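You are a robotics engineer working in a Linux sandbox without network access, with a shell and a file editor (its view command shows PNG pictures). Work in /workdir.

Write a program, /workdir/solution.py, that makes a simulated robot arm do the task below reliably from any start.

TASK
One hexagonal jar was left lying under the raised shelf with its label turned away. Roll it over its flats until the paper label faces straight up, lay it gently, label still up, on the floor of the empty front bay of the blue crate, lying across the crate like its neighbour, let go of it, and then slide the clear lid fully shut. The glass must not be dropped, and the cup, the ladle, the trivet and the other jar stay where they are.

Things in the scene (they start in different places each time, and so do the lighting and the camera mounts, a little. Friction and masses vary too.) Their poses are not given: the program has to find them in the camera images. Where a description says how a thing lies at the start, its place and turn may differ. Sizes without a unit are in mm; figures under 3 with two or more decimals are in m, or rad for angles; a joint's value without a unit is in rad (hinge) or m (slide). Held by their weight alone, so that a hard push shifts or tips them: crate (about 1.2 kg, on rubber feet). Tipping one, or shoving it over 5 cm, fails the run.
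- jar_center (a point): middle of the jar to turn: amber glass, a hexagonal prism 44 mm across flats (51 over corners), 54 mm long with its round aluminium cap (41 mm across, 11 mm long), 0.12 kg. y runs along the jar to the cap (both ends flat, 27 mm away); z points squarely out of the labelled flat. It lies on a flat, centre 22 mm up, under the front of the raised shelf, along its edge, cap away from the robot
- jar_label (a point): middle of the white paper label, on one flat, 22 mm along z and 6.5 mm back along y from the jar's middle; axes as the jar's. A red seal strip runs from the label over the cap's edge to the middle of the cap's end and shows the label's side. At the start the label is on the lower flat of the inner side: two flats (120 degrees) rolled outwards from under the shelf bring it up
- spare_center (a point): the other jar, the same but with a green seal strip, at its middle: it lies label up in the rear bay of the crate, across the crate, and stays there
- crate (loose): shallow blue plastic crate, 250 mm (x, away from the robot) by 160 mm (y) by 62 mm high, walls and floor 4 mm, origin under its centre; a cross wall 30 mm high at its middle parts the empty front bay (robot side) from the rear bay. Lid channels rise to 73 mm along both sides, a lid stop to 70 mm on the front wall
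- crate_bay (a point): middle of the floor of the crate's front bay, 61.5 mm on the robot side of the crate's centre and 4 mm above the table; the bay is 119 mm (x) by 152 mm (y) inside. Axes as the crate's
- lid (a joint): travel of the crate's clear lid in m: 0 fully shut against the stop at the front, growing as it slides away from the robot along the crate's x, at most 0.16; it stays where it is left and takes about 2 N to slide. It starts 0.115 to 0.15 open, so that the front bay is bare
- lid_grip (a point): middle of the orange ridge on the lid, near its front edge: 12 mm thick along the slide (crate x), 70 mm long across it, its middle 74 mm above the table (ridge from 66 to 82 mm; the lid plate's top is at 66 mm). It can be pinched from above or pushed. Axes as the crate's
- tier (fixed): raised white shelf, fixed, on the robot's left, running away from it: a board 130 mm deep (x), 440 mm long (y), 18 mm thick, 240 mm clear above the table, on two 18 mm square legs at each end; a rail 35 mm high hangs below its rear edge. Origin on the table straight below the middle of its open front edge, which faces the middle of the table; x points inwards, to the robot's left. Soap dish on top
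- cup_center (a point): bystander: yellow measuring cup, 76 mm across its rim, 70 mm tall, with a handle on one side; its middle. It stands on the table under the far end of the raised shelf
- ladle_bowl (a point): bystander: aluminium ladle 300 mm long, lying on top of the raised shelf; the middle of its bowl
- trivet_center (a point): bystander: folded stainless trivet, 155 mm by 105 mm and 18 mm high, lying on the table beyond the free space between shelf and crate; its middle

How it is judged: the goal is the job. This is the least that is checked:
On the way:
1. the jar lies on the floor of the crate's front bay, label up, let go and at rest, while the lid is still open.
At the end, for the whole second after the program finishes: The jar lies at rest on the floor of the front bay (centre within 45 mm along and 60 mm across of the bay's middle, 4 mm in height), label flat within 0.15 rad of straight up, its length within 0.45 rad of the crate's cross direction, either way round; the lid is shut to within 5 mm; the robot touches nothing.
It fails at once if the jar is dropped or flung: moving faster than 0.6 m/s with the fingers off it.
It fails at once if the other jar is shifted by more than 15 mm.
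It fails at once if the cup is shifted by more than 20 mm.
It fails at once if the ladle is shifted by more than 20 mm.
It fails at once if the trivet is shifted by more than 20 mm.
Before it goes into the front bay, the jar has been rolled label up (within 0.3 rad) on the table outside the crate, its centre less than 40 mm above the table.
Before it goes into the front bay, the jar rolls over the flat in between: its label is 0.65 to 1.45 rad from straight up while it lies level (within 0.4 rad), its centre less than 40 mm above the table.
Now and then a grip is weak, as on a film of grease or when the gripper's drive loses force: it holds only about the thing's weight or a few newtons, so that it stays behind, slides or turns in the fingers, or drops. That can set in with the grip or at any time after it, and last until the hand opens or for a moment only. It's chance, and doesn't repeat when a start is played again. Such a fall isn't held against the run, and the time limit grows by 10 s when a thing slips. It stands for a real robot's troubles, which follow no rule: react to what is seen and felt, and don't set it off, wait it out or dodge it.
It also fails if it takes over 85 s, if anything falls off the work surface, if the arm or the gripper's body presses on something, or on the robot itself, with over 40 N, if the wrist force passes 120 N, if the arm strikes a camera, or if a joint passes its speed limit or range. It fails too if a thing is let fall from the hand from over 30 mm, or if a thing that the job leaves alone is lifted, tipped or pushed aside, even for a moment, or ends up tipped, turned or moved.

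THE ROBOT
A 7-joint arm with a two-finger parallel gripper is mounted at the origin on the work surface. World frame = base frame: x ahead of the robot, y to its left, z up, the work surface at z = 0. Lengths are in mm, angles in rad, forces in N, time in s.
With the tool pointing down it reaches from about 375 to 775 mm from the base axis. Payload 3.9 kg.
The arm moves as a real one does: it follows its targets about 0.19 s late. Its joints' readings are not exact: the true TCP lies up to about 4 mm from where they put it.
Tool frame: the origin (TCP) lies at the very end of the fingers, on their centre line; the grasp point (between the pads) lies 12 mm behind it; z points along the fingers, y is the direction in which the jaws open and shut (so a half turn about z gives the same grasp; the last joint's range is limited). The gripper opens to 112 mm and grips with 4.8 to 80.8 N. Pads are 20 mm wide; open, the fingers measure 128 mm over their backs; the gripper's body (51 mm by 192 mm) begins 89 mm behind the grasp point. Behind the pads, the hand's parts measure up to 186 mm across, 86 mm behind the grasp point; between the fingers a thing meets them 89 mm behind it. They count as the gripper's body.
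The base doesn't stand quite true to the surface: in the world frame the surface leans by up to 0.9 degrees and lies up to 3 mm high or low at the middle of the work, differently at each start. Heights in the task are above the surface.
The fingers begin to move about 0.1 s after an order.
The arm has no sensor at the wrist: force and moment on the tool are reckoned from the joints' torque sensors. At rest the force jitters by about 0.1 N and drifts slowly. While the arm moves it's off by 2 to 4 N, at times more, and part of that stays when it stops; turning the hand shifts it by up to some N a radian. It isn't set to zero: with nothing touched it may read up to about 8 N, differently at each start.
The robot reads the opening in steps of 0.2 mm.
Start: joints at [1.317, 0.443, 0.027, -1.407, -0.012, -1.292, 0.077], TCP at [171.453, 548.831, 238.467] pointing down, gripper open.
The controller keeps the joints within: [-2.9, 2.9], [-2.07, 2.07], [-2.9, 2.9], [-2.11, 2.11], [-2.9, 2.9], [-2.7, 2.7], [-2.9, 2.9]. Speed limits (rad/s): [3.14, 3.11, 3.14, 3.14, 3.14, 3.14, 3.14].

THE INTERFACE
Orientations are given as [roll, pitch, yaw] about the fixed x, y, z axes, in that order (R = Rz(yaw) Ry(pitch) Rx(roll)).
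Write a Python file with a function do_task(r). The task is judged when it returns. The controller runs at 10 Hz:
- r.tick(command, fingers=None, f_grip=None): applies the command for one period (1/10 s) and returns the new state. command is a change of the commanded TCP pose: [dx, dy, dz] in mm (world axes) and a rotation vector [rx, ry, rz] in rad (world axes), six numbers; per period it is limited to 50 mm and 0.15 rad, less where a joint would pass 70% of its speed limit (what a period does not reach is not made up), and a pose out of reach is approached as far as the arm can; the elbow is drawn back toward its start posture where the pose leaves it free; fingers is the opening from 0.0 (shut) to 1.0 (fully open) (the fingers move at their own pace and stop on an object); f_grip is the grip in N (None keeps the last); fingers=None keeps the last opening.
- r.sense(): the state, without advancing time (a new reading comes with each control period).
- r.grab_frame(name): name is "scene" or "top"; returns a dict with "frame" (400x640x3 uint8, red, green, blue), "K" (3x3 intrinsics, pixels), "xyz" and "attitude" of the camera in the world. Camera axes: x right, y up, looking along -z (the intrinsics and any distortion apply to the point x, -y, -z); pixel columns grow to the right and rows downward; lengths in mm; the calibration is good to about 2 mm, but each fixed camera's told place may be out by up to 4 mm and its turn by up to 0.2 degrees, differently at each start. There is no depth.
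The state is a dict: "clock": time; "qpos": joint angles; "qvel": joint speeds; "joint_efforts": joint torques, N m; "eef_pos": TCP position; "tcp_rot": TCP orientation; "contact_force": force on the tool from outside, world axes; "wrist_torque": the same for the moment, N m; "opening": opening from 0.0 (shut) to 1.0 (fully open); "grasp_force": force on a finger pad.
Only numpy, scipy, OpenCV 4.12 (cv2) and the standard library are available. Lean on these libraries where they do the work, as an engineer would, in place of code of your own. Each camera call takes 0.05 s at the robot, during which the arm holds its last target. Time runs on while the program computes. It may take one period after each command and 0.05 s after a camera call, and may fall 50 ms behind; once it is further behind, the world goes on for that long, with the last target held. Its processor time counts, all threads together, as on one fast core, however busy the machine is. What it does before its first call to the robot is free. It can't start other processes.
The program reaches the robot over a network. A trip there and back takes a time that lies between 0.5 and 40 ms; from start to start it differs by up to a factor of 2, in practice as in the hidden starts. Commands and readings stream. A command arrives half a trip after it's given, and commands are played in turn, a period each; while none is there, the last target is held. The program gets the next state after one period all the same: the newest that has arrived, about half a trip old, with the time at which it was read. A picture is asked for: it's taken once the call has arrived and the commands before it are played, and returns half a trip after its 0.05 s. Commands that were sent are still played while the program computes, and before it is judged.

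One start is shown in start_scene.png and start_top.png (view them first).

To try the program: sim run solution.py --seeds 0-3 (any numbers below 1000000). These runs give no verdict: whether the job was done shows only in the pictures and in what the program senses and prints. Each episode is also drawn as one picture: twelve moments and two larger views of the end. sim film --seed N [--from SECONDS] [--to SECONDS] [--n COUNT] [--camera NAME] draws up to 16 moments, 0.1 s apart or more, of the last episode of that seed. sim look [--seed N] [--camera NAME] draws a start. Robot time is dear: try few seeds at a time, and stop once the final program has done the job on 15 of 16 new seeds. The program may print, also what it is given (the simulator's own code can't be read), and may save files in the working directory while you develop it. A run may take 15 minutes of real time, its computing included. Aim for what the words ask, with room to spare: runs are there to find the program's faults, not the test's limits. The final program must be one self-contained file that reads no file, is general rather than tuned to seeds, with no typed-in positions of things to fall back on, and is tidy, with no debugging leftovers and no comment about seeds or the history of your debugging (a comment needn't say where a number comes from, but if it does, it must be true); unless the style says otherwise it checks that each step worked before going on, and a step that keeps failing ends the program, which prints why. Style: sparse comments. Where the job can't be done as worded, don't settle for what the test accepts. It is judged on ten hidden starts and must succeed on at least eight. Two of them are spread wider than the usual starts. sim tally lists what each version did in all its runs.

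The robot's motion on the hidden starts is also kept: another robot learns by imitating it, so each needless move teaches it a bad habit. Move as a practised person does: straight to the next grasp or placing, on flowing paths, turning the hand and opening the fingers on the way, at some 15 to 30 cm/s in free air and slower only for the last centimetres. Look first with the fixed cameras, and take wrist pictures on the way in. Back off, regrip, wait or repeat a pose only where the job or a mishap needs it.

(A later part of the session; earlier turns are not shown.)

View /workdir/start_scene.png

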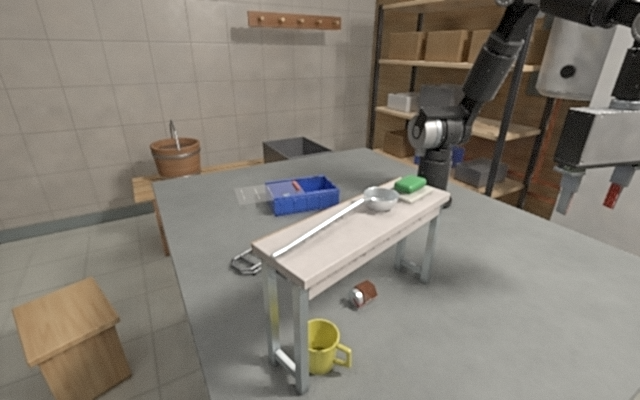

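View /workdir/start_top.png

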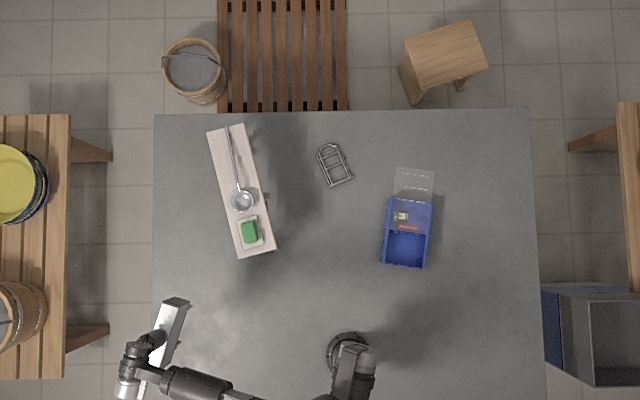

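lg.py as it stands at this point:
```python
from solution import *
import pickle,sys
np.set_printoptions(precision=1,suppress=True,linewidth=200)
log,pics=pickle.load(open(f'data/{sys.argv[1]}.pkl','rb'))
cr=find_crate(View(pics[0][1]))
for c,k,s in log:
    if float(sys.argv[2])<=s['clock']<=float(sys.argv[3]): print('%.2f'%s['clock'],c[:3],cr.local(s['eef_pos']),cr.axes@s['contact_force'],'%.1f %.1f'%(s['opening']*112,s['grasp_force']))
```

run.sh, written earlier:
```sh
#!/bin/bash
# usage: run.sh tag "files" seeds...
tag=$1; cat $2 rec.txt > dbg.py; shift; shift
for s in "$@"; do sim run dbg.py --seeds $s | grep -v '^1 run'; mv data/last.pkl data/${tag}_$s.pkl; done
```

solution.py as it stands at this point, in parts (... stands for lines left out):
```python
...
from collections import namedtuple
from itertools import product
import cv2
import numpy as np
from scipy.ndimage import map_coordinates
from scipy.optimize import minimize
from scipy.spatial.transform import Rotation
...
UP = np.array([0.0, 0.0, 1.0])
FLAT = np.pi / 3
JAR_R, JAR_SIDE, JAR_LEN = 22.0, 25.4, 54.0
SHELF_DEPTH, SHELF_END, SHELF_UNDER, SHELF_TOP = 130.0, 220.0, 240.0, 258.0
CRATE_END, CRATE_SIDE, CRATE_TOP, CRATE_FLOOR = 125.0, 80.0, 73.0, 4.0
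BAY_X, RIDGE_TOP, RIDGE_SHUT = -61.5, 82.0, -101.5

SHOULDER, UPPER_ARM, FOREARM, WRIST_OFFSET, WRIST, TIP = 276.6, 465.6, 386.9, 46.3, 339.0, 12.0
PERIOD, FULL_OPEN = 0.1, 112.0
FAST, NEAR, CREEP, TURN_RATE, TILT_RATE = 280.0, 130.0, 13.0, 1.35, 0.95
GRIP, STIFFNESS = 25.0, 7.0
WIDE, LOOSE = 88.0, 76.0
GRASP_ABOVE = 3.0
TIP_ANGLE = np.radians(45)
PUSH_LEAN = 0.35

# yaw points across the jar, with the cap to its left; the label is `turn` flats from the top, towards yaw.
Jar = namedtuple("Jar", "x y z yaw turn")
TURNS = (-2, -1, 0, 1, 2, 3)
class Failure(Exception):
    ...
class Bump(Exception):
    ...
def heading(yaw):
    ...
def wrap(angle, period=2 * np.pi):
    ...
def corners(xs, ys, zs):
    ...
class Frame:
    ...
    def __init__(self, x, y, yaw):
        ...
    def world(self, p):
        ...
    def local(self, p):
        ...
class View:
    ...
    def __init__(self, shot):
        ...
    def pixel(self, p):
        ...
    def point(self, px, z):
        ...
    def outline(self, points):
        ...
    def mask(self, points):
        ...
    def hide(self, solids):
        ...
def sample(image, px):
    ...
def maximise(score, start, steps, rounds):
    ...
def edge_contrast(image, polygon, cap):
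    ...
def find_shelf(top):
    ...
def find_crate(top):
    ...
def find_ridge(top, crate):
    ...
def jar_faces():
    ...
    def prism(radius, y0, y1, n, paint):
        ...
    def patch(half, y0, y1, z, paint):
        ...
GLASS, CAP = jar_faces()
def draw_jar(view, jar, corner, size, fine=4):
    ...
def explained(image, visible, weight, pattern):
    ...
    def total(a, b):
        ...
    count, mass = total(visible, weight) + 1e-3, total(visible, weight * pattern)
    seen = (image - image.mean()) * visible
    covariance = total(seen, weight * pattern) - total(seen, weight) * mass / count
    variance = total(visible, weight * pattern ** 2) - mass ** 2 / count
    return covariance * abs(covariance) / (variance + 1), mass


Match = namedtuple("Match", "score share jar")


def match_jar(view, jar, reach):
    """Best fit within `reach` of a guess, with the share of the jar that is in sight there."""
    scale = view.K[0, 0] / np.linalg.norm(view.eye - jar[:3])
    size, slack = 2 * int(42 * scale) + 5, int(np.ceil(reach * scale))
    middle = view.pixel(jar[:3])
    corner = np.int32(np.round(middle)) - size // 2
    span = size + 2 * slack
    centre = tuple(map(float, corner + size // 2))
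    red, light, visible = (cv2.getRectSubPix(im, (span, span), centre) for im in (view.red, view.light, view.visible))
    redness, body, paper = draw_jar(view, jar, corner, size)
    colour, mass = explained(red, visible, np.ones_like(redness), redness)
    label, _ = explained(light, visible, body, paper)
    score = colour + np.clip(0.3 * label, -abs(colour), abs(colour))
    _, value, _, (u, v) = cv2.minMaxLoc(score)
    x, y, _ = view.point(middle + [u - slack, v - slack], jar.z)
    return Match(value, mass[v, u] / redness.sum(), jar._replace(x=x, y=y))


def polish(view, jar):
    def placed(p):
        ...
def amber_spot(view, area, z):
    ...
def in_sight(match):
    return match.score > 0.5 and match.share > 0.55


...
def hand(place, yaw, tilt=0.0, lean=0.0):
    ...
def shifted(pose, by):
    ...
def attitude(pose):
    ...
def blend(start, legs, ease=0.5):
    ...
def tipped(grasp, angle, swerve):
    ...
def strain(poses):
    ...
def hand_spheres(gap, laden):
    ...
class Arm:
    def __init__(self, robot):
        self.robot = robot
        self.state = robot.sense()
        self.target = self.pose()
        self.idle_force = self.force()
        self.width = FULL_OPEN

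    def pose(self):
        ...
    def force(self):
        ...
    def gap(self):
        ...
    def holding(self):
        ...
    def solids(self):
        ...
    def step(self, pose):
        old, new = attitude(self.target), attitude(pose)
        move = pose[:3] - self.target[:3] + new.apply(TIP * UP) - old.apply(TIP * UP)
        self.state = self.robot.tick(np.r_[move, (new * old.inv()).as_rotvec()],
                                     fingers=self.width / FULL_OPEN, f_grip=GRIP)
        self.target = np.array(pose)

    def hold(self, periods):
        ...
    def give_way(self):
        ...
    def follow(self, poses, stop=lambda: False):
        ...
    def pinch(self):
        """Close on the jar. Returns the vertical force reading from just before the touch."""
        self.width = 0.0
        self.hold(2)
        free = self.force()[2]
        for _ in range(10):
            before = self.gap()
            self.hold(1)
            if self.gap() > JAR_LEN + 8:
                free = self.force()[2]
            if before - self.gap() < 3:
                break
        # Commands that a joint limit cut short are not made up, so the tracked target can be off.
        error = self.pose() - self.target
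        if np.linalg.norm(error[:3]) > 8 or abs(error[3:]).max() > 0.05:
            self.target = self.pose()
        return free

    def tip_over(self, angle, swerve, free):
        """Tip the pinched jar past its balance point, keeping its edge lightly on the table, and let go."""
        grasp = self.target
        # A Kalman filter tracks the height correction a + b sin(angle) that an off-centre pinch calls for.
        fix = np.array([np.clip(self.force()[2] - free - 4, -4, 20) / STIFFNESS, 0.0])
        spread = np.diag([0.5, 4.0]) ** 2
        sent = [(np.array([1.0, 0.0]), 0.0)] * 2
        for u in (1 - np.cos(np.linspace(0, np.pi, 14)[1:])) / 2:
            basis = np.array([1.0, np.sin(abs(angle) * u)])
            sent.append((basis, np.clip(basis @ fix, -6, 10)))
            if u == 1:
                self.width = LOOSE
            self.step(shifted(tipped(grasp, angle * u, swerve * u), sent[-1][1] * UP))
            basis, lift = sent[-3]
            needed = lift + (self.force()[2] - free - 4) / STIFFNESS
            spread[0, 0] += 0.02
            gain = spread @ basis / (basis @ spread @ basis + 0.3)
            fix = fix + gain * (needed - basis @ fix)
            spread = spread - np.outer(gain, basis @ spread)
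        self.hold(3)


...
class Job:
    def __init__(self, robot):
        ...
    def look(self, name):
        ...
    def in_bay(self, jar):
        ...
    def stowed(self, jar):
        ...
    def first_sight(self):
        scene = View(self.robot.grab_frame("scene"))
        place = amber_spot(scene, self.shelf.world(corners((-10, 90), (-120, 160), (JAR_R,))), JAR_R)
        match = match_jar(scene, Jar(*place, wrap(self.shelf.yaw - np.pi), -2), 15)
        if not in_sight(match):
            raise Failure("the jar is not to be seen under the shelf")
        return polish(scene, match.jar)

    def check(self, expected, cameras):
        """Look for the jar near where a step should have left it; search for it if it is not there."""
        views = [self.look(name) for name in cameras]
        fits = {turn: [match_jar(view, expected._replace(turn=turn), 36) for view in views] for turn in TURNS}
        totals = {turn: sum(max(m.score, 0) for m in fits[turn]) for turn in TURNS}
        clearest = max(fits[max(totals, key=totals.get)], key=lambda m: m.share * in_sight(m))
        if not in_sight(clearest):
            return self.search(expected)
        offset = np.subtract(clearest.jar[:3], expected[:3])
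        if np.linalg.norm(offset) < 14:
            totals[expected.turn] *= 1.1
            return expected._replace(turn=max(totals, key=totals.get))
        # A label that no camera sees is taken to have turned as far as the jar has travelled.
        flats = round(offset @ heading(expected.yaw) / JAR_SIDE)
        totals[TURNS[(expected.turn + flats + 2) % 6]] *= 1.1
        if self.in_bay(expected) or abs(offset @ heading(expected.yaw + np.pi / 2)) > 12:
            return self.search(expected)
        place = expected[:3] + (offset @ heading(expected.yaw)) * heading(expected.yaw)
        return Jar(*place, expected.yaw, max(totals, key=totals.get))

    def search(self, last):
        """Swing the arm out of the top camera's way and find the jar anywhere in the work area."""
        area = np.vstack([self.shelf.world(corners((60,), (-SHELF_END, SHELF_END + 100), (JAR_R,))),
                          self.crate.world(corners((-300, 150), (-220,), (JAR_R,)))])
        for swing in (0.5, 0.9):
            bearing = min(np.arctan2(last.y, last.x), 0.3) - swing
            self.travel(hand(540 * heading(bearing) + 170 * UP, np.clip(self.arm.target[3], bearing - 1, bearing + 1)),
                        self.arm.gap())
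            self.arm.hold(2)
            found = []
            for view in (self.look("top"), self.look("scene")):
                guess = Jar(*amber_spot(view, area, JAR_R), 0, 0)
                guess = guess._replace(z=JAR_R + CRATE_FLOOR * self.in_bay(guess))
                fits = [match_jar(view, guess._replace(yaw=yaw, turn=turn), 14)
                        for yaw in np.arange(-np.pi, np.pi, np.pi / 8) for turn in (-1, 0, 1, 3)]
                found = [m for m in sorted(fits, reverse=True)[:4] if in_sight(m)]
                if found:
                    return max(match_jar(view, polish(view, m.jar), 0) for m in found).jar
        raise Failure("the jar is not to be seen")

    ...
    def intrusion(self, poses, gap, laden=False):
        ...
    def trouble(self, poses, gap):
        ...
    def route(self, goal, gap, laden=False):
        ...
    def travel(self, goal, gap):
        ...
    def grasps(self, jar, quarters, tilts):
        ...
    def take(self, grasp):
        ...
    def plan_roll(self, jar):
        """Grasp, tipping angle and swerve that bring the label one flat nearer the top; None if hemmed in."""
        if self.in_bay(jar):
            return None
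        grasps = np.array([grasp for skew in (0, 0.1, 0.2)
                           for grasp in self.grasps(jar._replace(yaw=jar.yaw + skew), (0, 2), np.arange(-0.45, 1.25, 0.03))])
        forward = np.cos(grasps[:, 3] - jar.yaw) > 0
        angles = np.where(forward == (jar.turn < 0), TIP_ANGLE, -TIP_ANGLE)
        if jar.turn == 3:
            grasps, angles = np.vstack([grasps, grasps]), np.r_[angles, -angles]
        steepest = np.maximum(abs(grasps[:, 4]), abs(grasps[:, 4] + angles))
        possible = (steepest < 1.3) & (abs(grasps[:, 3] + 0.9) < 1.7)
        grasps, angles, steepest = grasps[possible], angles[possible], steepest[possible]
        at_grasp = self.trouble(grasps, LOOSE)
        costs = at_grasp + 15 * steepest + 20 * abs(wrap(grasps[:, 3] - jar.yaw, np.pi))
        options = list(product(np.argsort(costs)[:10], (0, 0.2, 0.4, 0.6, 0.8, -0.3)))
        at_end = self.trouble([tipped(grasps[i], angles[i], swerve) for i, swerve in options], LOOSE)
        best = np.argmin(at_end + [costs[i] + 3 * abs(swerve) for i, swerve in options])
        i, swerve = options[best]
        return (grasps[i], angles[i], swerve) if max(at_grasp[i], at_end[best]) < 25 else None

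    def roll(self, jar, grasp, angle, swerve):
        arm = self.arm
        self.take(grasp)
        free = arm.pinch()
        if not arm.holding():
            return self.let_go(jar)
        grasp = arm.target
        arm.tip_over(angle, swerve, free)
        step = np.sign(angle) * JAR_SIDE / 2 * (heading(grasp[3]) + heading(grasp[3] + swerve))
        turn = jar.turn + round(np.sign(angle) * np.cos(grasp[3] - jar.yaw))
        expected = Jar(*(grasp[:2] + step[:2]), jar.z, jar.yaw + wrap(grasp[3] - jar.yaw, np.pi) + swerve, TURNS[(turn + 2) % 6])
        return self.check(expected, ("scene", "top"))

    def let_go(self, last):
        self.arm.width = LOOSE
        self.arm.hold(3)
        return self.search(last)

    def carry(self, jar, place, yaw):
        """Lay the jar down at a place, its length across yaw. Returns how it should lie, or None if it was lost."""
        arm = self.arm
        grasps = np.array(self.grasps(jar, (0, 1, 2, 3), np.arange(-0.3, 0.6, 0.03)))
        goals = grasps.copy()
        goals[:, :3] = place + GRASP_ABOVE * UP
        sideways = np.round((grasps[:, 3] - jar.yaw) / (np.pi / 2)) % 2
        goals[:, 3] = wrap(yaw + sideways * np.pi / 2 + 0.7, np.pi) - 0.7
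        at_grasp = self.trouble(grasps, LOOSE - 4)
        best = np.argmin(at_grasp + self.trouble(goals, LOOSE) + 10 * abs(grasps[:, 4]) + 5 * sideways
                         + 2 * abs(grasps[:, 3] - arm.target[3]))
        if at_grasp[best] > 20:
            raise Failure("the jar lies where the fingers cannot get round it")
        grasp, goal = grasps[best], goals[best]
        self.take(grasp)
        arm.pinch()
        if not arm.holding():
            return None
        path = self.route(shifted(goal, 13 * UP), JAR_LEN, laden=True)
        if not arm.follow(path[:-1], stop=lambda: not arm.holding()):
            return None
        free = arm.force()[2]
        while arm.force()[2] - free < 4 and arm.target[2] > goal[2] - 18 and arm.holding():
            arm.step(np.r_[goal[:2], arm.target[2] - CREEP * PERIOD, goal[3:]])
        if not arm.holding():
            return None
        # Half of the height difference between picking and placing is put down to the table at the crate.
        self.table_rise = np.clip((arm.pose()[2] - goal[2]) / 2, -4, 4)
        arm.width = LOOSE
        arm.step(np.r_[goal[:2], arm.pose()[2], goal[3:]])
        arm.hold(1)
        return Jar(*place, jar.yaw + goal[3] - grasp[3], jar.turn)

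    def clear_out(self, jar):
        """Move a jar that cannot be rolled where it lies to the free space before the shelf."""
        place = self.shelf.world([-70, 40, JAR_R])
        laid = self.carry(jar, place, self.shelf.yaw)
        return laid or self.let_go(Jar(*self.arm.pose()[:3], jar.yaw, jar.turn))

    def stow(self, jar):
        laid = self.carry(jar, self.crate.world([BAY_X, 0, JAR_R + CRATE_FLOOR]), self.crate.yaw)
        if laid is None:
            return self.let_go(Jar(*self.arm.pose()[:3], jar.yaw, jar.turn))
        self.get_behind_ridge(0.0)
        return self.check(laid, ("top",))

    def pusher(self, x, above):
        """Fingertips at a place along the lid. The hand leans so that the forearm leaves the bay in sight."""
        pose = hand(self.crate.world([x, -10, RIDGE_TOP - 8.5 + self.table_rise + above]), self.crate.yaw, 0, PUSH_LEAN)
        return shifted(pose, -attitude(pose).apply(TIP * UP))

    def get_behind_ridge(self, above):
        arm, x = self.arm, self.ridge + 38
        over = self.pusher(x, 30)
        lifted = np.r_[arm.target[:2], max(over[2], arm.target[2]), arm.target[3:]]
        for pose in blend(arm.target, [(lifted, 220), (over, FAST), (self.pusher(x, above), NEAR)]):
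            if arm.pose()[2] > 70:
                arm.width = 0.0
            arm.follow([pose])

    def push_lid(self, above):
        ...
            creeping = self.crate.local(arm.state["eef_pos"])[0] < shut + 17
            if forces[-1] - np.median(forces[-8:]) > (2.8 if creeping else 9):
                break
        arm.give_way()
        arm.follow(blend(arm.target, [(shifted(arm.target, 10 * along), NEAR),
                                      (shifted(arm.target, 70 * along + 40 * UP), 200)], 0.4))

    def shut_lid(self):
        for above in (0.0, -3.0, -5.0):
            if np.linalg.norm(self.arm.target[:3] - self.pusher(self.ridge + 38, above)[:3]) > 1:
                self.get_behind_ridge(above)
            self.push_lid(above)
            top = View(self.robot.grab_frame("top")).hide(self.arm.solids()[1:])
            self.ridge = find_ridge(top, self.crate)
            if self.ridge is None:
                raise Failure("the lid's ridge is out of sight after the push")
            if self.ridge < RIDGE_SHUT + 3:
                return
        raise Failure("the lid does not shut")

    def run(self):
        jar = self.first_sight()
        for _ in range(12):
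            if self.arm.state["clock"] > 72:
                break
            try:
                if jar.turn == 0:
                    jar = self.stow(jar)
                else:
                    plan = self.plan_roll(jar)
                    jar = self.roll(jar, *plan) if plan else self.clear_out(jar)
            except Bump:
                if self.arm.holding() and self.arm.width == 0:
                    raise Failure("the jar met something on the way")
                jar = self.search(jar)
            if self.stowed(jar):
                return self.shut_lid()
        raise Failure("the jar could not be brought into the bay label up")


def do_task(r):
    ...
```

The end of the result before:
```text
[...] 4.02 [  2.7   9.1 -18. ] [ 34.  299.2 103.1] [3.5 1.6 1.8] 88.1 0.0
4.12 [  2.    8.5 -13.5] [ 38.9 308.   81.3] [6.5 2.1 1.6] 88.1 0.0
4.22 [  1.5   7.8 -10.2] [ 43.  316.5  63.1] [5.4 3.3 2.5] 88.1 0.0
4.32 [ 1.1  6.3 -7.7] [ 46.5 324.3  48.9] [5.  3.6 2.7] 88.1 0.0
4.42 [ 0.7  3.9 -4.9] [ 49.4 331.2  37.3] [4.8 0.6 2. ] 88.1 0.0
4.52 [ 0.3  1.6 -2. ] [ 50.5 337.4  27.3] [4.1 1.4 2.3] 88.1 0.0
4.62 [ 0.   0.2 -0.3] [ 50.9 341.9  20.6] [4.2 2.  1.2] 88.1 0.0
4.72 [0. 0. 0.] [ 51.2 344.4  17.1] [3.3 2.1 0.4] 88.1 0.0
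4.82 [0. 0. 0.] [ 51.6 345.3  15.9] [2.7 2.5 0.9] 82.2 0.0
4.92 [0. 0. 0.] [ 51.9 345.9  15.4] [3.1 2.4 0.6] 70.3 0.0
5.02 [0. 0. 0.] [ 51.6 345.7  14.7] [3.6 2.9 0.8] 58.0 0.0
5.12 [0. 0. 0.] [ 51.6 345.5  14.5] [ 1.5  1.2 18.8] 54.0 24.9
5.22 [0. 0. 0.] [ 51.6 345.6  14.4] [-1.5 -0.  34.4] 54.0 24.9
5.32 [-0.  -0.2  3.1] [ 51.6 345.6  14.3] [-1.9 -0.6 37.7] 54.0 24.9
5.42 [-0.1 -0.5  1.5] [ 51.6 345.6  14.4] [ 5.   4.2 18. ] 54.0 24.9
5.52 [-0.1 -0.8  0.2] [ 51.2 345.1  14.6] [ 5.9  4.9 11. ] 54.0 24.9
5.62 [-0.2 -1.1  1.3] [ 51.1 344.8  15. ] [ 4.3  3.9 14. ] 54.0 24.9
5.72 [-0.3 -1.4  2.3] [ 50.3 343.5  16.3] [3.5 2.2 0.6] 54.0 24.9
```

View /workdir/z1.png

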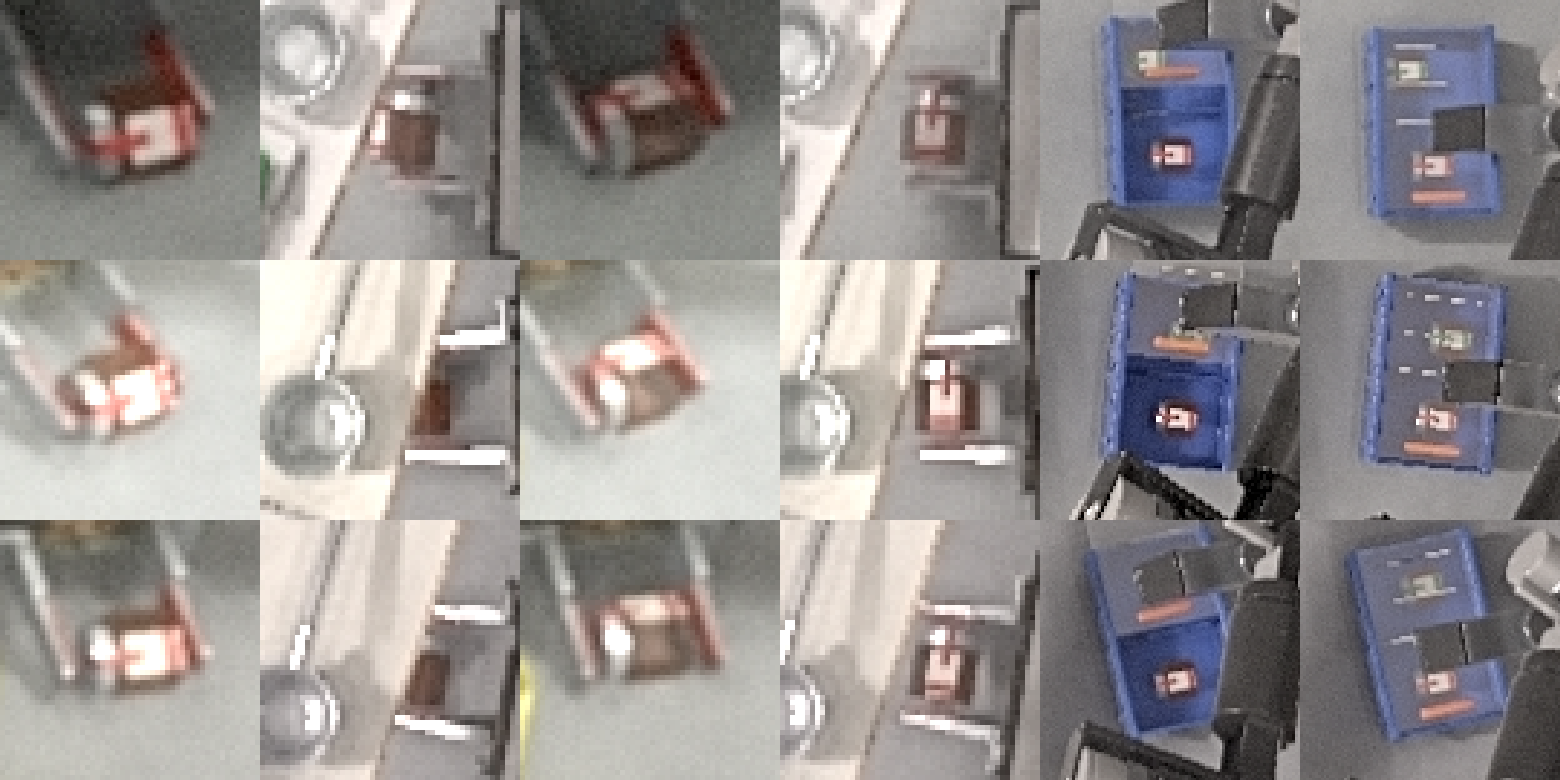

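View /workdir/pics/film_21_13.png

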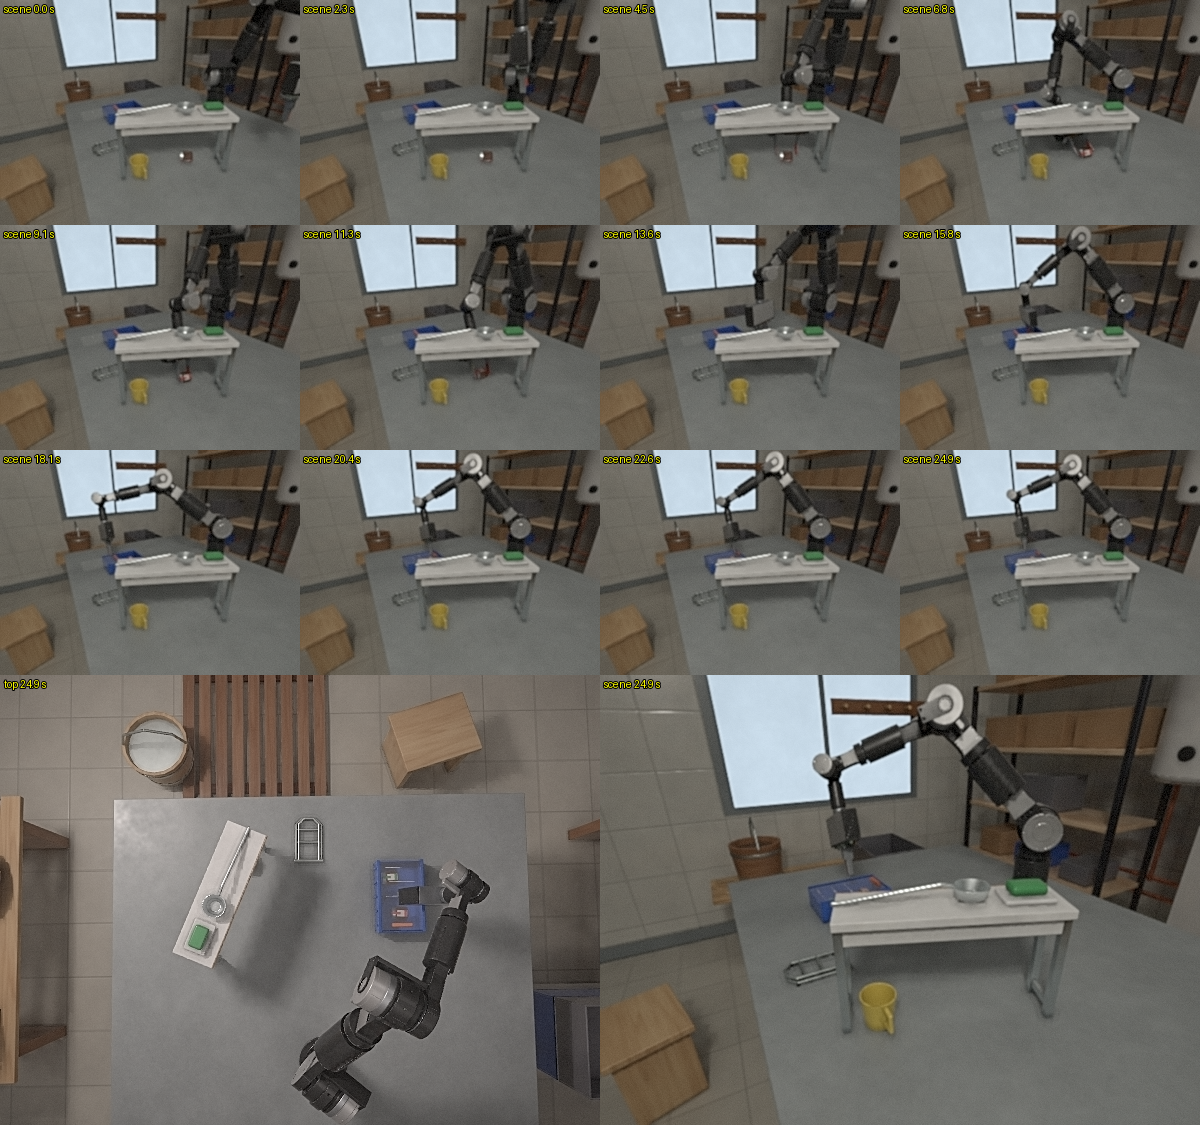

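```bash
cd /workdir; python3 lg.py b_8 18.3 19.8;echo; python3 lg.py b_10 19.5 20.7; cat > t5.py <<'E'
from solution import *
import pickle,sys,re
np.set_printoptions(precision=1,suppress=True,linewidth=200)
class R:
    def sense(s): return s.st
    def grab_frame(s,n): return s.fr
def job(pics):
    r=R();r.st=pics[0][2];r.fr=pics[0][1];J=Job(r);return r,J
for f in sys.argv[1:]:
    log,pics=pickle.load(open(f'data/{f}.pkl','rb'));r,J=job(pics)
    for n,fr,st in pics[2:-1]:
        r.fr=fr;J.arm.state=st;p=J.arm.pose();v=J.look(n)
        if p[2]<45: e=Jar(*(p[:2]+4*heading(p[3])[:2]),22,p[3],0)
        elif abs(p[5])>.3: e=Jar(*J.crate.world([BAY_X,0,26]),J.crate.yaw,0)
        else: continue
        ms=[match_jar(v,e._replace(turn=t),36) for t in TURNS];b=max(ms)
        print(f,'%.1f'%st['clock'],n.ljust(5),np.array([m.score for m in ms]),'turn',b.jar.turn,'share %.2f'%b.share,Frame(e.x,e.y,e.yaw).local(b.jar[:3])[:2])
E
python3 t5.py a_1 b_13 b_8 b_10
```

```text
18.33 [-6.6  0.6  0. ] [-43.7  -7.2  77. ] [ 1.1  6.1 -1.6] 0.5 1.2
18.43 [-2.4  0.2  0. ] [-55.3  -7.3  77.2] [ 0.6  6.4 -0.9] 0.5 1.2
18.53 [-1.3  0.1  0. ] [-63.5  -7.9  77.6] [-0.1  6.5  1.4] 0.5 1.1
18.63 [-1.3  0.1  0. ] [-68.   -8.6  77.9] [0.4 6.5 0.9] 0.5 1.1
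18.73 [-1.3  0.1  0. ] [-70.6  -8.9  77.9] [0.5 6.9 0.7] 0.5 1.0
18.83 [-1.3  0.1  0. ] [-72.4  -9.   77.9] [-0.9  7.5  1. ] 0.5 1.0
18.93 [-1.3  0.1  0. ] [-74.   -9.2  77.9] [-0.6  7.3  0.9] 0.5 1.0
19.03 [-1.3  0.1  0. ] [-75.4  -9.4  78. ] [-0.3  6.6  0.8] 0.5 1.0
19.13 [-1.3  0.1  0. ] [-76.8  -9.6  78. ] [-0.8  6.2  1.1] 0.5 1.0
19.23 [-1.3  0.1  0. ] [-78.2  -9.6  78.1] [-0.8  7.3  0.4] 0.5 1.0
19.33 [-1.3  0.1  0. ] [-79.5  -9.6  78.1] [-0.7  7.2  0.9] 0.5 1.0
19.43 [-1.3  0.1  0. ] [-80.8  -9.7  78.1] [-0.7  6.7  1.7] 0.5 1.0
19.53 [-1.3  0.1  0. ] [-82.1  -9.7  78.1] [-0.2  7.2  1.2] 0.5 1.0
19.63 [-1.3  0.1  0. ] [-82.6  -9.7  78.1] [2.2 8.  0.2] 0.5 2.4
19.73 [3.6 0.  0.6] [-83.3  -9.9  78.2] [ 2.   7.2 -0.2] 0.5 2.4

19.57 [-1.5 -0.3  0. ] [-61.4  -9.6  74.4] [4.5 4.  0.2] 0.5 1.1
19.67 [-1.3 -0.2  0. ] [-67.1  -9.7  74.5] [4.7 5.  0.2] 0.5 1.0
19.77 [-1.3 -0.2  0. ] [-69.9  -9.7  74.5] [3.9 4.8 1.8] 0.5 1.0
19.87 [-1.3 -0.2  0. ] [-71.8  -9.7  74.5] [3.3 4.7 2.6] 0.5 1.0
19.97 [-1.3 -0.2  0. ] [-73.4  -9.8  74.5] [3.7 4.9 3.1] 0.5 1.0
20.07 [-1.3 -0.2  0. ] [-74.9  -9.8  74.5] [3.9 4.9 3.1] 0.5 1.0
20.17 [-1.3 -0.2  0. ] [-76.3  -9.8  74.5] [4.7 4.5 3.7] 0.5 1.0
20.27 [-1.3 -0.2  0. ] [-77.6  -9.8  74.5] [5.  4.3 4.4] 0.5 1.0
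20.37 [-1.3 -0.2  0. ] [-78.7  -9.8  74.5] [6.5 4.8 4. ] 0.5 2.2
20.47 [-1.3 -0.2  0. ] [-79.   -9.8  74.5] [7.2 4.6 3.2] 0.5 2.6
20.57 [4.1 1.  0.7] [-80.5  -9.7  74.5] [7.1 5.2 4.2] 0.5 2.4
20.67 [ 0.5  0.1 -0. ] [-80.8  -9.7  74.6] [5.6 5.  2.3] 0.5 1.8
a_1 6.9 scene [ 6.3 10.9  8.7  6.6  6.5  6.5] turn -1 share 0.48 [ 5.3 11.7]
a_1 6.9 top   [3.7 3.9 2.5 3.4 3.7 3.7] turn -1 share 0.92 [ 3.8 -0.8]
a_1 10.7 scene [2.9 2.5 2.9 2.9 2.9 2.9] turn -2 share 0.23 [6.3 7.4]
a_1 10.7 top   [2.5 2.7 7.4 1.6 2.5 2.5] turn 0 share 0.95 [ 7.5 -1.6]
b_13 6.7 scene [ 6.8 19.1  6.3  6.3  6.3  6.3] turn -1 share 0.74 [ 2.2 -4.8]
b_13 6.7 top   [1.5 3.  1.3 1.6 1.5 1.5] turn -1 share 0.97 [-7.9  3.8]
b_13 10.2 scene [4.7 4.7 8.7 4.9 4.9 4.9] turn 0 share 0.71 [ 7.2 -5.1]
b_13 10.2 top   [1.2 1.5 2.4 0.9 1.2 1.2] turn 0 share 0.97 [-0.1  7.8]
b_13 18.4 top   [ 9.2  8.3 14.2  8.4  9.3  9.3] turn 0 share 1.00 [4.  3.7]
b_8 6.5 scene [2.5 6.4 2.3 2.6 2.6 2.6] turn -1 share 0.67 [1.5 2.5]
b_8 6.5 top   [2.7 2.8 3.  3.2 2.7 2.7] turn 1 share 0.76 [15.5 -4.5]
b_8 10.1 scene [1.8 2.4 3.9 1.9 1.9 1.9] turn 0 share 0.69 [8.5 4. ]
b_8 10.1 top   [1.6 1.5 3.6 1.4 1.6 1.6] turn 0 share 0.95 [ 7.6 -4.3]
b_8 16.9 top   [12.6 11.2 19.2 10.6 12.6 12.7] turn 0 share 1.00 [ 0.4 -3.9]
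b_10 6.8 scene [2.  4.  1.3 1.8 1.8 1.8] turn -1 share 0.78 [ 4.4 -5.1]
b_10 6.8 top   [1.2 1.2 1.  1.8 1.2 1.2] turn 1 share 0.71 [ 17.8 -13. ]
b_10 10.4 scene [1.6 2.1 3.4 1.6 1.5 1.5] turn 0 share 0.82 [11.3 -1.5]
b_10 10.4 top   [0.8 0.7 1.6 0.7 0.8 0.8] turn 0 share 0.83 [  9.4 -10.4]
b_10 18.1 top   [ 8.8  7.9 14.8  7.   8.9  8.9] turn 0 share 1.00 [-6.7  5.5]
```

```bash
cd /workdir; python3 - <<'E'
s=open('solution.py').read()
def rep(a,b,new):
    global s
    i=s.index(a);j=s.index(b,i);s=s[:i]+new+s[j:]
def sub(a,b):
    global s
    assert a in s,a
    s=s.replace(a,b)
sub("GRIP, STIFFNESS = 25.0, 7.0","TOUCH_GRIP, GRIP = 12.0, 25.0")
sub("self.width = FULL_OPEN\n","self.width, self.grip = FULL_OPEN, GRIP\n")
sub("f_grip=GRIP)","f_grip=self.grip)")
sub("""        self.width = 0.0
        self.hold(2)
""","""        self.width, self.grip = 0.0, TOUCH_GRIP
        self.hold(2)
""")
sub("        # Commands that a joint","        self.grip = GRIP\n        # Commands that a joint")
rep("        grasp = self.target\n        # A Kalman","\n\n# -------","""        grasp = self.target
        # A Kalman filter tracks the height correction a + b sin(angle) that an off-centre pinch calls for.
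        fix, spread = np.zeros(2), np.diag([0.7, 4.0]) ** 2
        for u in (1 - np.cos(np.linspace(0, np.pi, 14)[1:])) / 2:
            pose = self.pose()
            turned = np.sign(angle) * max((pose[4] - grasp[4]) * np.sign(angle), 1e-3)
            sink = np.interp(self.force()[2] - free, (0, 4, 15), (1.2, 0.3, 0))
            basis = np.array([1.0, np.sin(abs(turned))])
            spread[0, 0] += 0.02
            gain = spread @ basis / (basis @ spread @ basis + 0.3)
            fix = fix + gain * (pose[2] - tipped(grasp, turned, 0)[2] - sink - basis @ fix)
            spread = spread - np.outer(gain, basis @ spread)
            if u == 1:
                self.width = LOOSE
            lift = np.clip(fix @ [1, np.sin(abs(angle) * u)], -7, 10)
            self.step(shifted(tipped(grasp, angle * u, swerve * u), lift * UP))
        self.hold(3)
""")
sub("+ 20 * abs(wrap(grasps","+ 35 * abs(wrap(grasps")
sub('Match = namedtuple("Match", "score share jar")','Match = namedtuple("Match", "score share fit jar")')
sub('''"""Best fit within `reach` of a guess, with the share of the jar that is in sight there."""''','''"""Best match within `reach` of a guess, with the share of the jar in sight and of the colour explained."""''')
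sub("""    return Match(value, mass[v, u] / redness.sum(), jar._replace(x=x, y=y))""","""    seen = red[v:v + size, u:u + size][visible[v:v + size, u:u + size] > 0]
    fit = colour[v, u] / (seen.var() * seen.size + 1e-3) if seen.size else 0.0
    return Match(value, mass[v, u] / redness.sum(), fit, jar._replace(x=x, y=y))""")
sub("return match.score > 0.5 and match.share > 0.55","return match.score > 0.4 and match.share > 0.55 and match.fit > 0.3")
rep("    def check(self","    def search(",'''    def check(self, expected, cameras):
        """Look for the jar near where a step should have left it; search for it if it is not there."""
        views = [self.look(name) for name in cameras]
        fits = {turn: [match_jar(view, expected._replace(turn=turn), 36) for view in views] for turn in TURNS}
        totals = {turn: sum(max(m.score, 0) for m in fits[turn]) for turn in TURNS}
        totals[0] *= 0.85
        totals[expected.turn] *= 1.05
        turn = max(totals, key=totals.get)
        seen = [m.jar for m in fits[turn] if in_sight(m)]
        if seen:
            across = heading(expected.yaw)
            # The hand's own account of where the jar lies is better than a camera's, as long as they agree.
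            for flats in (0, wrap(turn - expected.turn, 6)):
                place = expected[:3] + flats * JAR_SIDE * across
                if np.linalg.norm(seen[0][:3] - place) < 14:
                    return Jar(*place, expected.yaw, turn)
            offset = np.subtract(seen[0][:3], expected[:3])
            if abs(offset @ heading(expected.yaw + np.pi / 2)) < 14 and not self.in_bay(expected):
                return Jar(*(expected[:3] + (offset @ across) * across), expected.yaw, turn)
        return self.search(expected)

''')
sub("""        self.arm.width = LOOSE
        self.arm.hold(3)
        return self.search(last)""","""        self.arm.width = LOOSE
        self.arm.give_way()
        return self.search(Jar(*self.arm.target[:3], jar.yaw, jar.turn))""")
sub("def let_go(self, last)","def let_go(self, jar)")
sub("self.let_go(Jar(*self.arm.pose()[:3], jar.yaw, jar.turn))","self.let_go(jar)")
sub("""        if not arm.follow(path[:-1], stop=lambda: not arm.holding()):
            return None
""","""        try:
            if not arm.follow(path[:-1], stop=lambda: not arm.holding()):
                return None
        except Bump:
            # A jar that has slid down the fingers touches down early.
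            if np.linalg.norm(arm.pose()[:2] - goal[:2]) > 20:
                raise Failure("the jar met something on the way")
            arm.follow(blend(arm.target, [(np.r_[goal[:2], arm.pose()[2] + 6, goal[3:]], NEAR)]))
""")
sub("""                if self.arm.holding() and self.arm.width == 0:
                    raise Failure("the jar met something on the way")
""","")
sub("""        return self.check(laid, ("top",))""","""        jar = self.check(laid, ("top",))
        return jar if self.stowed(jar) or self.arm.target[2] > 150 else self.search(jar)""")
sub("RIDGE_TOP - 8.5 +","RIDGE_TOP - 7.5 +")
rep("        for pose in blend(arm.target, [(lifted","    def shut_lid",'''        path = blend(arm.target, [(lifted, 220), (over, FAST), (self.pusher(x, above), NEAR)])
        clear = np.argmax(path[:, 2] > 90)
        arm.follow(path[:clear])
        arm.width = 0.0
        arm.follow(path[clear:])

    def push_lid(self, above):
        """Push the ridge until the lid is felt to stop, then lift away."""
        arm, along = self.arm, self.crate.axes[0]
        shut = RIDGE_SHUT + 20
        free, felt, lift = arm.force()[2], [], 0.0
        legs = [(self.pusher(max(self.ridge + 12, shut + 14), above), 90), (self.pusher(shut + 13, above), 160),
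                (self.pusher(shut - 13, above), CREEP)]
        for pose in blend(arm.target, legs, 0.4):
            arm.step(shifted(pose, lift * UP))
            lift += 1.0 * (arm.force()[2] - free > 8)
            # The crate slides at little more than twice the lid's force; the finger pad feels that step best.
            felt.append((max(arm.state["grasp_force"], 1.0), arm.force() @ along))
            pad, wrist = felt[-1] - np.median(felt[-7:], axis=0)
            if self.crate.local(arm.state["eef_pos"])[0] < shut + 22 and (pad > 0.45 or wrist > 4):
                break
        arm.give_way()
        arm.follow(blend(arm.target, [(shifted(arm.target, 10 * along), NEAR),
                                      (shifted(arm.target, 70 * along + 40 * UP), 200)], 0.4))

''')
open('solution.py','w').write(s)
E
sed -i "s/'share %.2f'%b.share/'share %.2f fit %.2f'%(b.share,b.fit)/" t5.py; python3 t5.py a_1 b_13 b_8 b_10 | cut -c1-130;  ./run.sh c "solution.py trace.txt" 13 11 12 7 | grep -v -e route -e peaks_ -e printed
```

```text
a_1 6.9 scene [ 6.3 10.9  8.7  6.6  6.5  6.5] turn -1 share 0.48 fit 0.71 [ 5.3 11.7]
a_1 6.9 top   [3.7 3.9 2.5 3.4 3.7 3.7] turn -1 share 0.92 fit 0.85 [ 3.8 -0.8]
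a_1 10.7 scene [2.9 2.5 2.9 2.9 2.9 2.9] turn -2 share 0.23 fit 0.92 [6.3 7.4]
a_1 10.7 top   [2.5 2.7 7.4 1.6 2.5 2.5] turn 0 share 0.95 fit 0.72 [ 7.5 -1.6]
b_13 6.7 scene [ 6.8 19.1  6.3  6.3  6.3  6.3] turn -1 share 0.74 fit 0.69 [ 2.2 -4.8]
b_13 6.7 top   [1.5 3.  1.3 1.6 1.5 1.5] turn -1 share 0.97 fit 0.77 [-7.9  3.8]
b_13 10.2 scene [4.7 4.7 8.7 4.9 4.9 4.9] turn 0 share 0.71 fit 0.70 [ 7.2 -5.1]
b_13 10.2 top   [1.2 1.5 2.4 0.9 1.2 1.2] turn 0 share 0.97 fit 0.64 [-0.1  7.8]
b_13 18.4 top   [ 9.2  8.3 14.2  8.4  9.3  9.3] turn 0 share 1.00 fit 0.76 [4.  3.7]
b_8 6.5 scene [2.5 6.4 2.3 2.6 2.6 2.6] turn -1 share 0.67 fit 0.77 [1.5 2.5]
b_8 6.5 top   [2.7 2.8 3.  3.2 2.7 2.7] turn 1 share 0.76 fit 0.70 [15.5 -4.5]
b_8 10.1 scene [1.8 2.4 3.9 1.9 1.9 1.9] turn 0 share 0.69 fit 0.71 [8.5 4. ]
b_8 10.1 top   [1.6 1.5 3.6 1.4 1.6 1.6] turn 0 share 0.95 fit 0.62 [ 7.6 -4.3]
b_8 16.9 top   [12.6 11.2 19.2 10.6 12.6 12.7] turn 0 share 1.00 fit 0.78 [ 0.4 -3.9]
b_10 6.8 scene [2.  4.  1.3 1.8 1.8 1.8] turn -1 share 0.78 fit 0.74 [ 4.4 -5.1]
b_10 6.8 top   [1.2 1.2 1.  1.8 1.2 1.2] turn 1 share 0.71 fit 0.67 [ 17.8 -13. ]
b_10 10.4 scene [1.6 2.1 3.4 1.6 1.5 1.5] turn 0 share 0.82 fit 0.68 [11.3 -1.5]
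b_10 10.4 top   [0.8 0.7 1.6 0.7 0.8 0.8] turn 0 share 0.83 fit 0.47 [  9.4 -10.4]
b_10 18.1 top   [ 8.8  7.9 14.8  7.   8.9  8.9] turn 0 share 1.00 fit 0.84 [-6.7  5.5]
seed 13: stopped at 13.52 s: the arm or the gripper's body pressed on something with over 40 N (gripper body/arm wrist3 on tier_c0) (13.52 s, 0.5 s of it while the program computed)
  peaks (forces smoothed over 0.04 s; joint_speed as a share of its limit): {'wrist_N': 40.87, 'joint_speed': 0.69}
      0.0 first_sight  -> Jar(495,312,22,yaw -2.20,turn -2) cpu 0.217 
      0.0 plan_roll  -> ([494.55 312.07  25.    -2.1    0.3    0.  ],0.79,0.40) cpu 0.012 
          tip gap 54.7 grip 11.8 f0 21 [27 24 21 22 24 32 11 14 25 29 25 23 22  5  4  1] dz -5.5 err [-4.32  2.98 -1.84 -0.06 -0.1  -0.04] q [-0.49  0.87  0.71 -2.06  1.18 -0.49  0.62]
      7.2 check (Jar(486,289,22,yaw -1.70,turn -1),(scene,top)) -> Jar(486,289,22,yaw -1.70,turn -1) cpu 0.064 
      7.2 plan_roll  -> ([486.48 288.53  25.    -1.7    0.21   0.  ],0.79,0) cpu 0.008 
     10.9 search  -> Jar(489,296,22,yaw -1.88,turn -1) cpu 0.897 
     10.9 plan_roll  -> ([488.97 295.71  25.    -1.88   0.24   0.  ],0.79,0.20) cpu 0.012 
seed 13 drawn, picture: /workdir/pics/film_24_13.png
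seed 11: ran (22.7 s, 0.13 s of it while the program computed)
  peaks (forces smoothed over 0.04 s; joint_speed as a share of its limit): {'wrist_N': 27.38, 'joint_speed': 0.55}
      0.0 first_sight  -> Jar(375,348,22,yaw -1.62,turn -2) cpu 0.227 
      0.0 plan_roll  -> ([374.68 347.99  25.    -1.62   0.36   0.  ],0.79,0.40) cpu 0.016 
          tip gap 54.0 grip 12.0 f0 1 [ 1  1  3  3  1  0 -1  3  3  0 -2 -1 -2 -3 -4 -3] dz -7.0 err [ 1.17  0.7   0.19 -0.01 -0.01 -0.  ] q [-0.12  0.94  0.31 -1.86  1.02 -1.06  0.48]
      7.0 check (Jar(378,323,22,yaw -1.22,turn -1),(scene,top)) -> Jar(378,323,22,yaw -1.22,turn -1) cpu 0.088 
      7.0 plan_roll  -> ([378.43 323.38  25.    -1.22   0.27   0.  ],0.79,0) cpu 0.012 
          tip gap 54.0 grip 12.0 f0 -1 [-1  0  0  1  1  0  0  1  1  1  0  0  2  2  0  0] dz 4.3 err [ 0.46  0.19  0.87  0.   -0.01  0.  ] q [-0.14  0.86  0.31 -1.88  0.94 -1.03  0.56]
     10.5 check (Jar(387,300,22,yaw -1.22,turn 0),(scene,top)) -> Jar(387,300,22,yaw -1.22,turn 0) cpu 0.104 
     16.6 carry  -> Jar(415,-241,26,yaw -0.01,turn 0) cpu 0.119 
     18.2 check (Jar(415,-241,26,yaw -0.01,turn 0),(top)) -> Jar(415,-241,26,yaw -0.01,turn 0) cpu 0.037 
     21.3 shut_lid  -> None cpu 0.061 ridge -100.1
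seed 11 drawn, picture: /workdir/pics/film_25_11.png
seed 12: ran (22.67 s, 0.14 s of it while the program computed)
  peaks (forces smoothed over 0.04 s; joint_speed as a share of its limit): {'wrist_N': 40.22, 'joint_speed': 0.46}
      0.0 first_sight  -> Jar(475,198,22,yaw -1.61,turn -2) cpu 0.194 
      0.0 plan_roll  -> ([474.52 197.66  25.    -1.61   0.36   0.  ],0.79,0) cpu 0.016 
          tip gap 54.0 grip 12.1 f0 27 [44 35 32 27  4  5 15 23 28 24 20 17 14 -1  2  3] dz 0.7 err [-1.63  0.16 -0.77 -0.01 -0.01 -0.01] q [-0.48  0.93  0.3  -1.88  1.05 -1.05  0.48]
      6.8 check (Jar(474,172,22,yaw -1.61,turn -1),(scene,top)) -> Jar(474,172,22,yaw -1.61,turn -1) cpu 0.091 
      6.8 plan_roll  -> ([473.54 172.28  25.    -1.61   0.24   0.  ],0.79,0) cpu 0.016 
          tip gap 54.0 grip 12.0 f0 -0 [ 0  1  2  1  9  1  0  0  1  0  2  2  2 -1  0  1] dz 3.0 err [ 0.34 -0.15  0.8   0.   -0.01  0.  ] q [-0.49  0.84  0.32 -1.9   0.96 -0.98  0.58]
     10.4 check (Jar(473,147,22,yaw -1.61,turn 0),(scene,top)) -> Jar(473,147,22,yaw -1.61,turn 0) cpu 0.099 
     16.1 carry  -> Jar(516,-243,26,yaw 0.15,turn 0) cpu 0.119 
     17.7 check (Jar(516,-243,26,yaw 0.15,turn 0),(top)) -> Jar(516,-243,26,yaw 0.15,turn 0) cpu 0.039 
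     21.3 shut_lid  -> None cpu 0.063 ridge -100.7
seed 12 drawn, picture: /workdir/pics/film_26_12.png
seed 7: ran (14.04 s, 0.55 s of it while the program computed)
  peaks (forces smoothed over 0.04 s; joint_speed as a share of its limit): {'wrist_N': 11.73, 'joint_speed': 0.27}
      0.0 first_sight  -> Jar(374,199,22,yaw -1.40,turn -2) cpu 0.209 
      0.0 plan_roll  -> ([373.59 199.22  25.    -1.4    0.42   0.  ],0.79,0) cpu 0.016 
          tip gap 54.0 grip 12.0 f0 4 [ 4  9  7  3  5 10 10  9 12  9  8  6  4 -3 -1  0] dz -1.8 err [-0.77  2.13  0.02 -0.01 -0.01 -0.01] q [-0.3   0.98  0.05 -1.9   1.03 -1.28  0.27]
      9.3 search  -> Jar(361,160,22,yaw -2.83,turn 1) cpu 0.887 
      9.3 check (Jar(378,174,22,yaw -1.40,turn -1),(scene,top)) -> Jar(361,160,22,yaw -2.83,turn 1) cpu 0.972 
      9.3 plan_roll  -> None cpu 0.016 
    Stopped: there is no clear way for the hand
seed 7 drawn, picture: /workdir/pics/film_27_7.png
```

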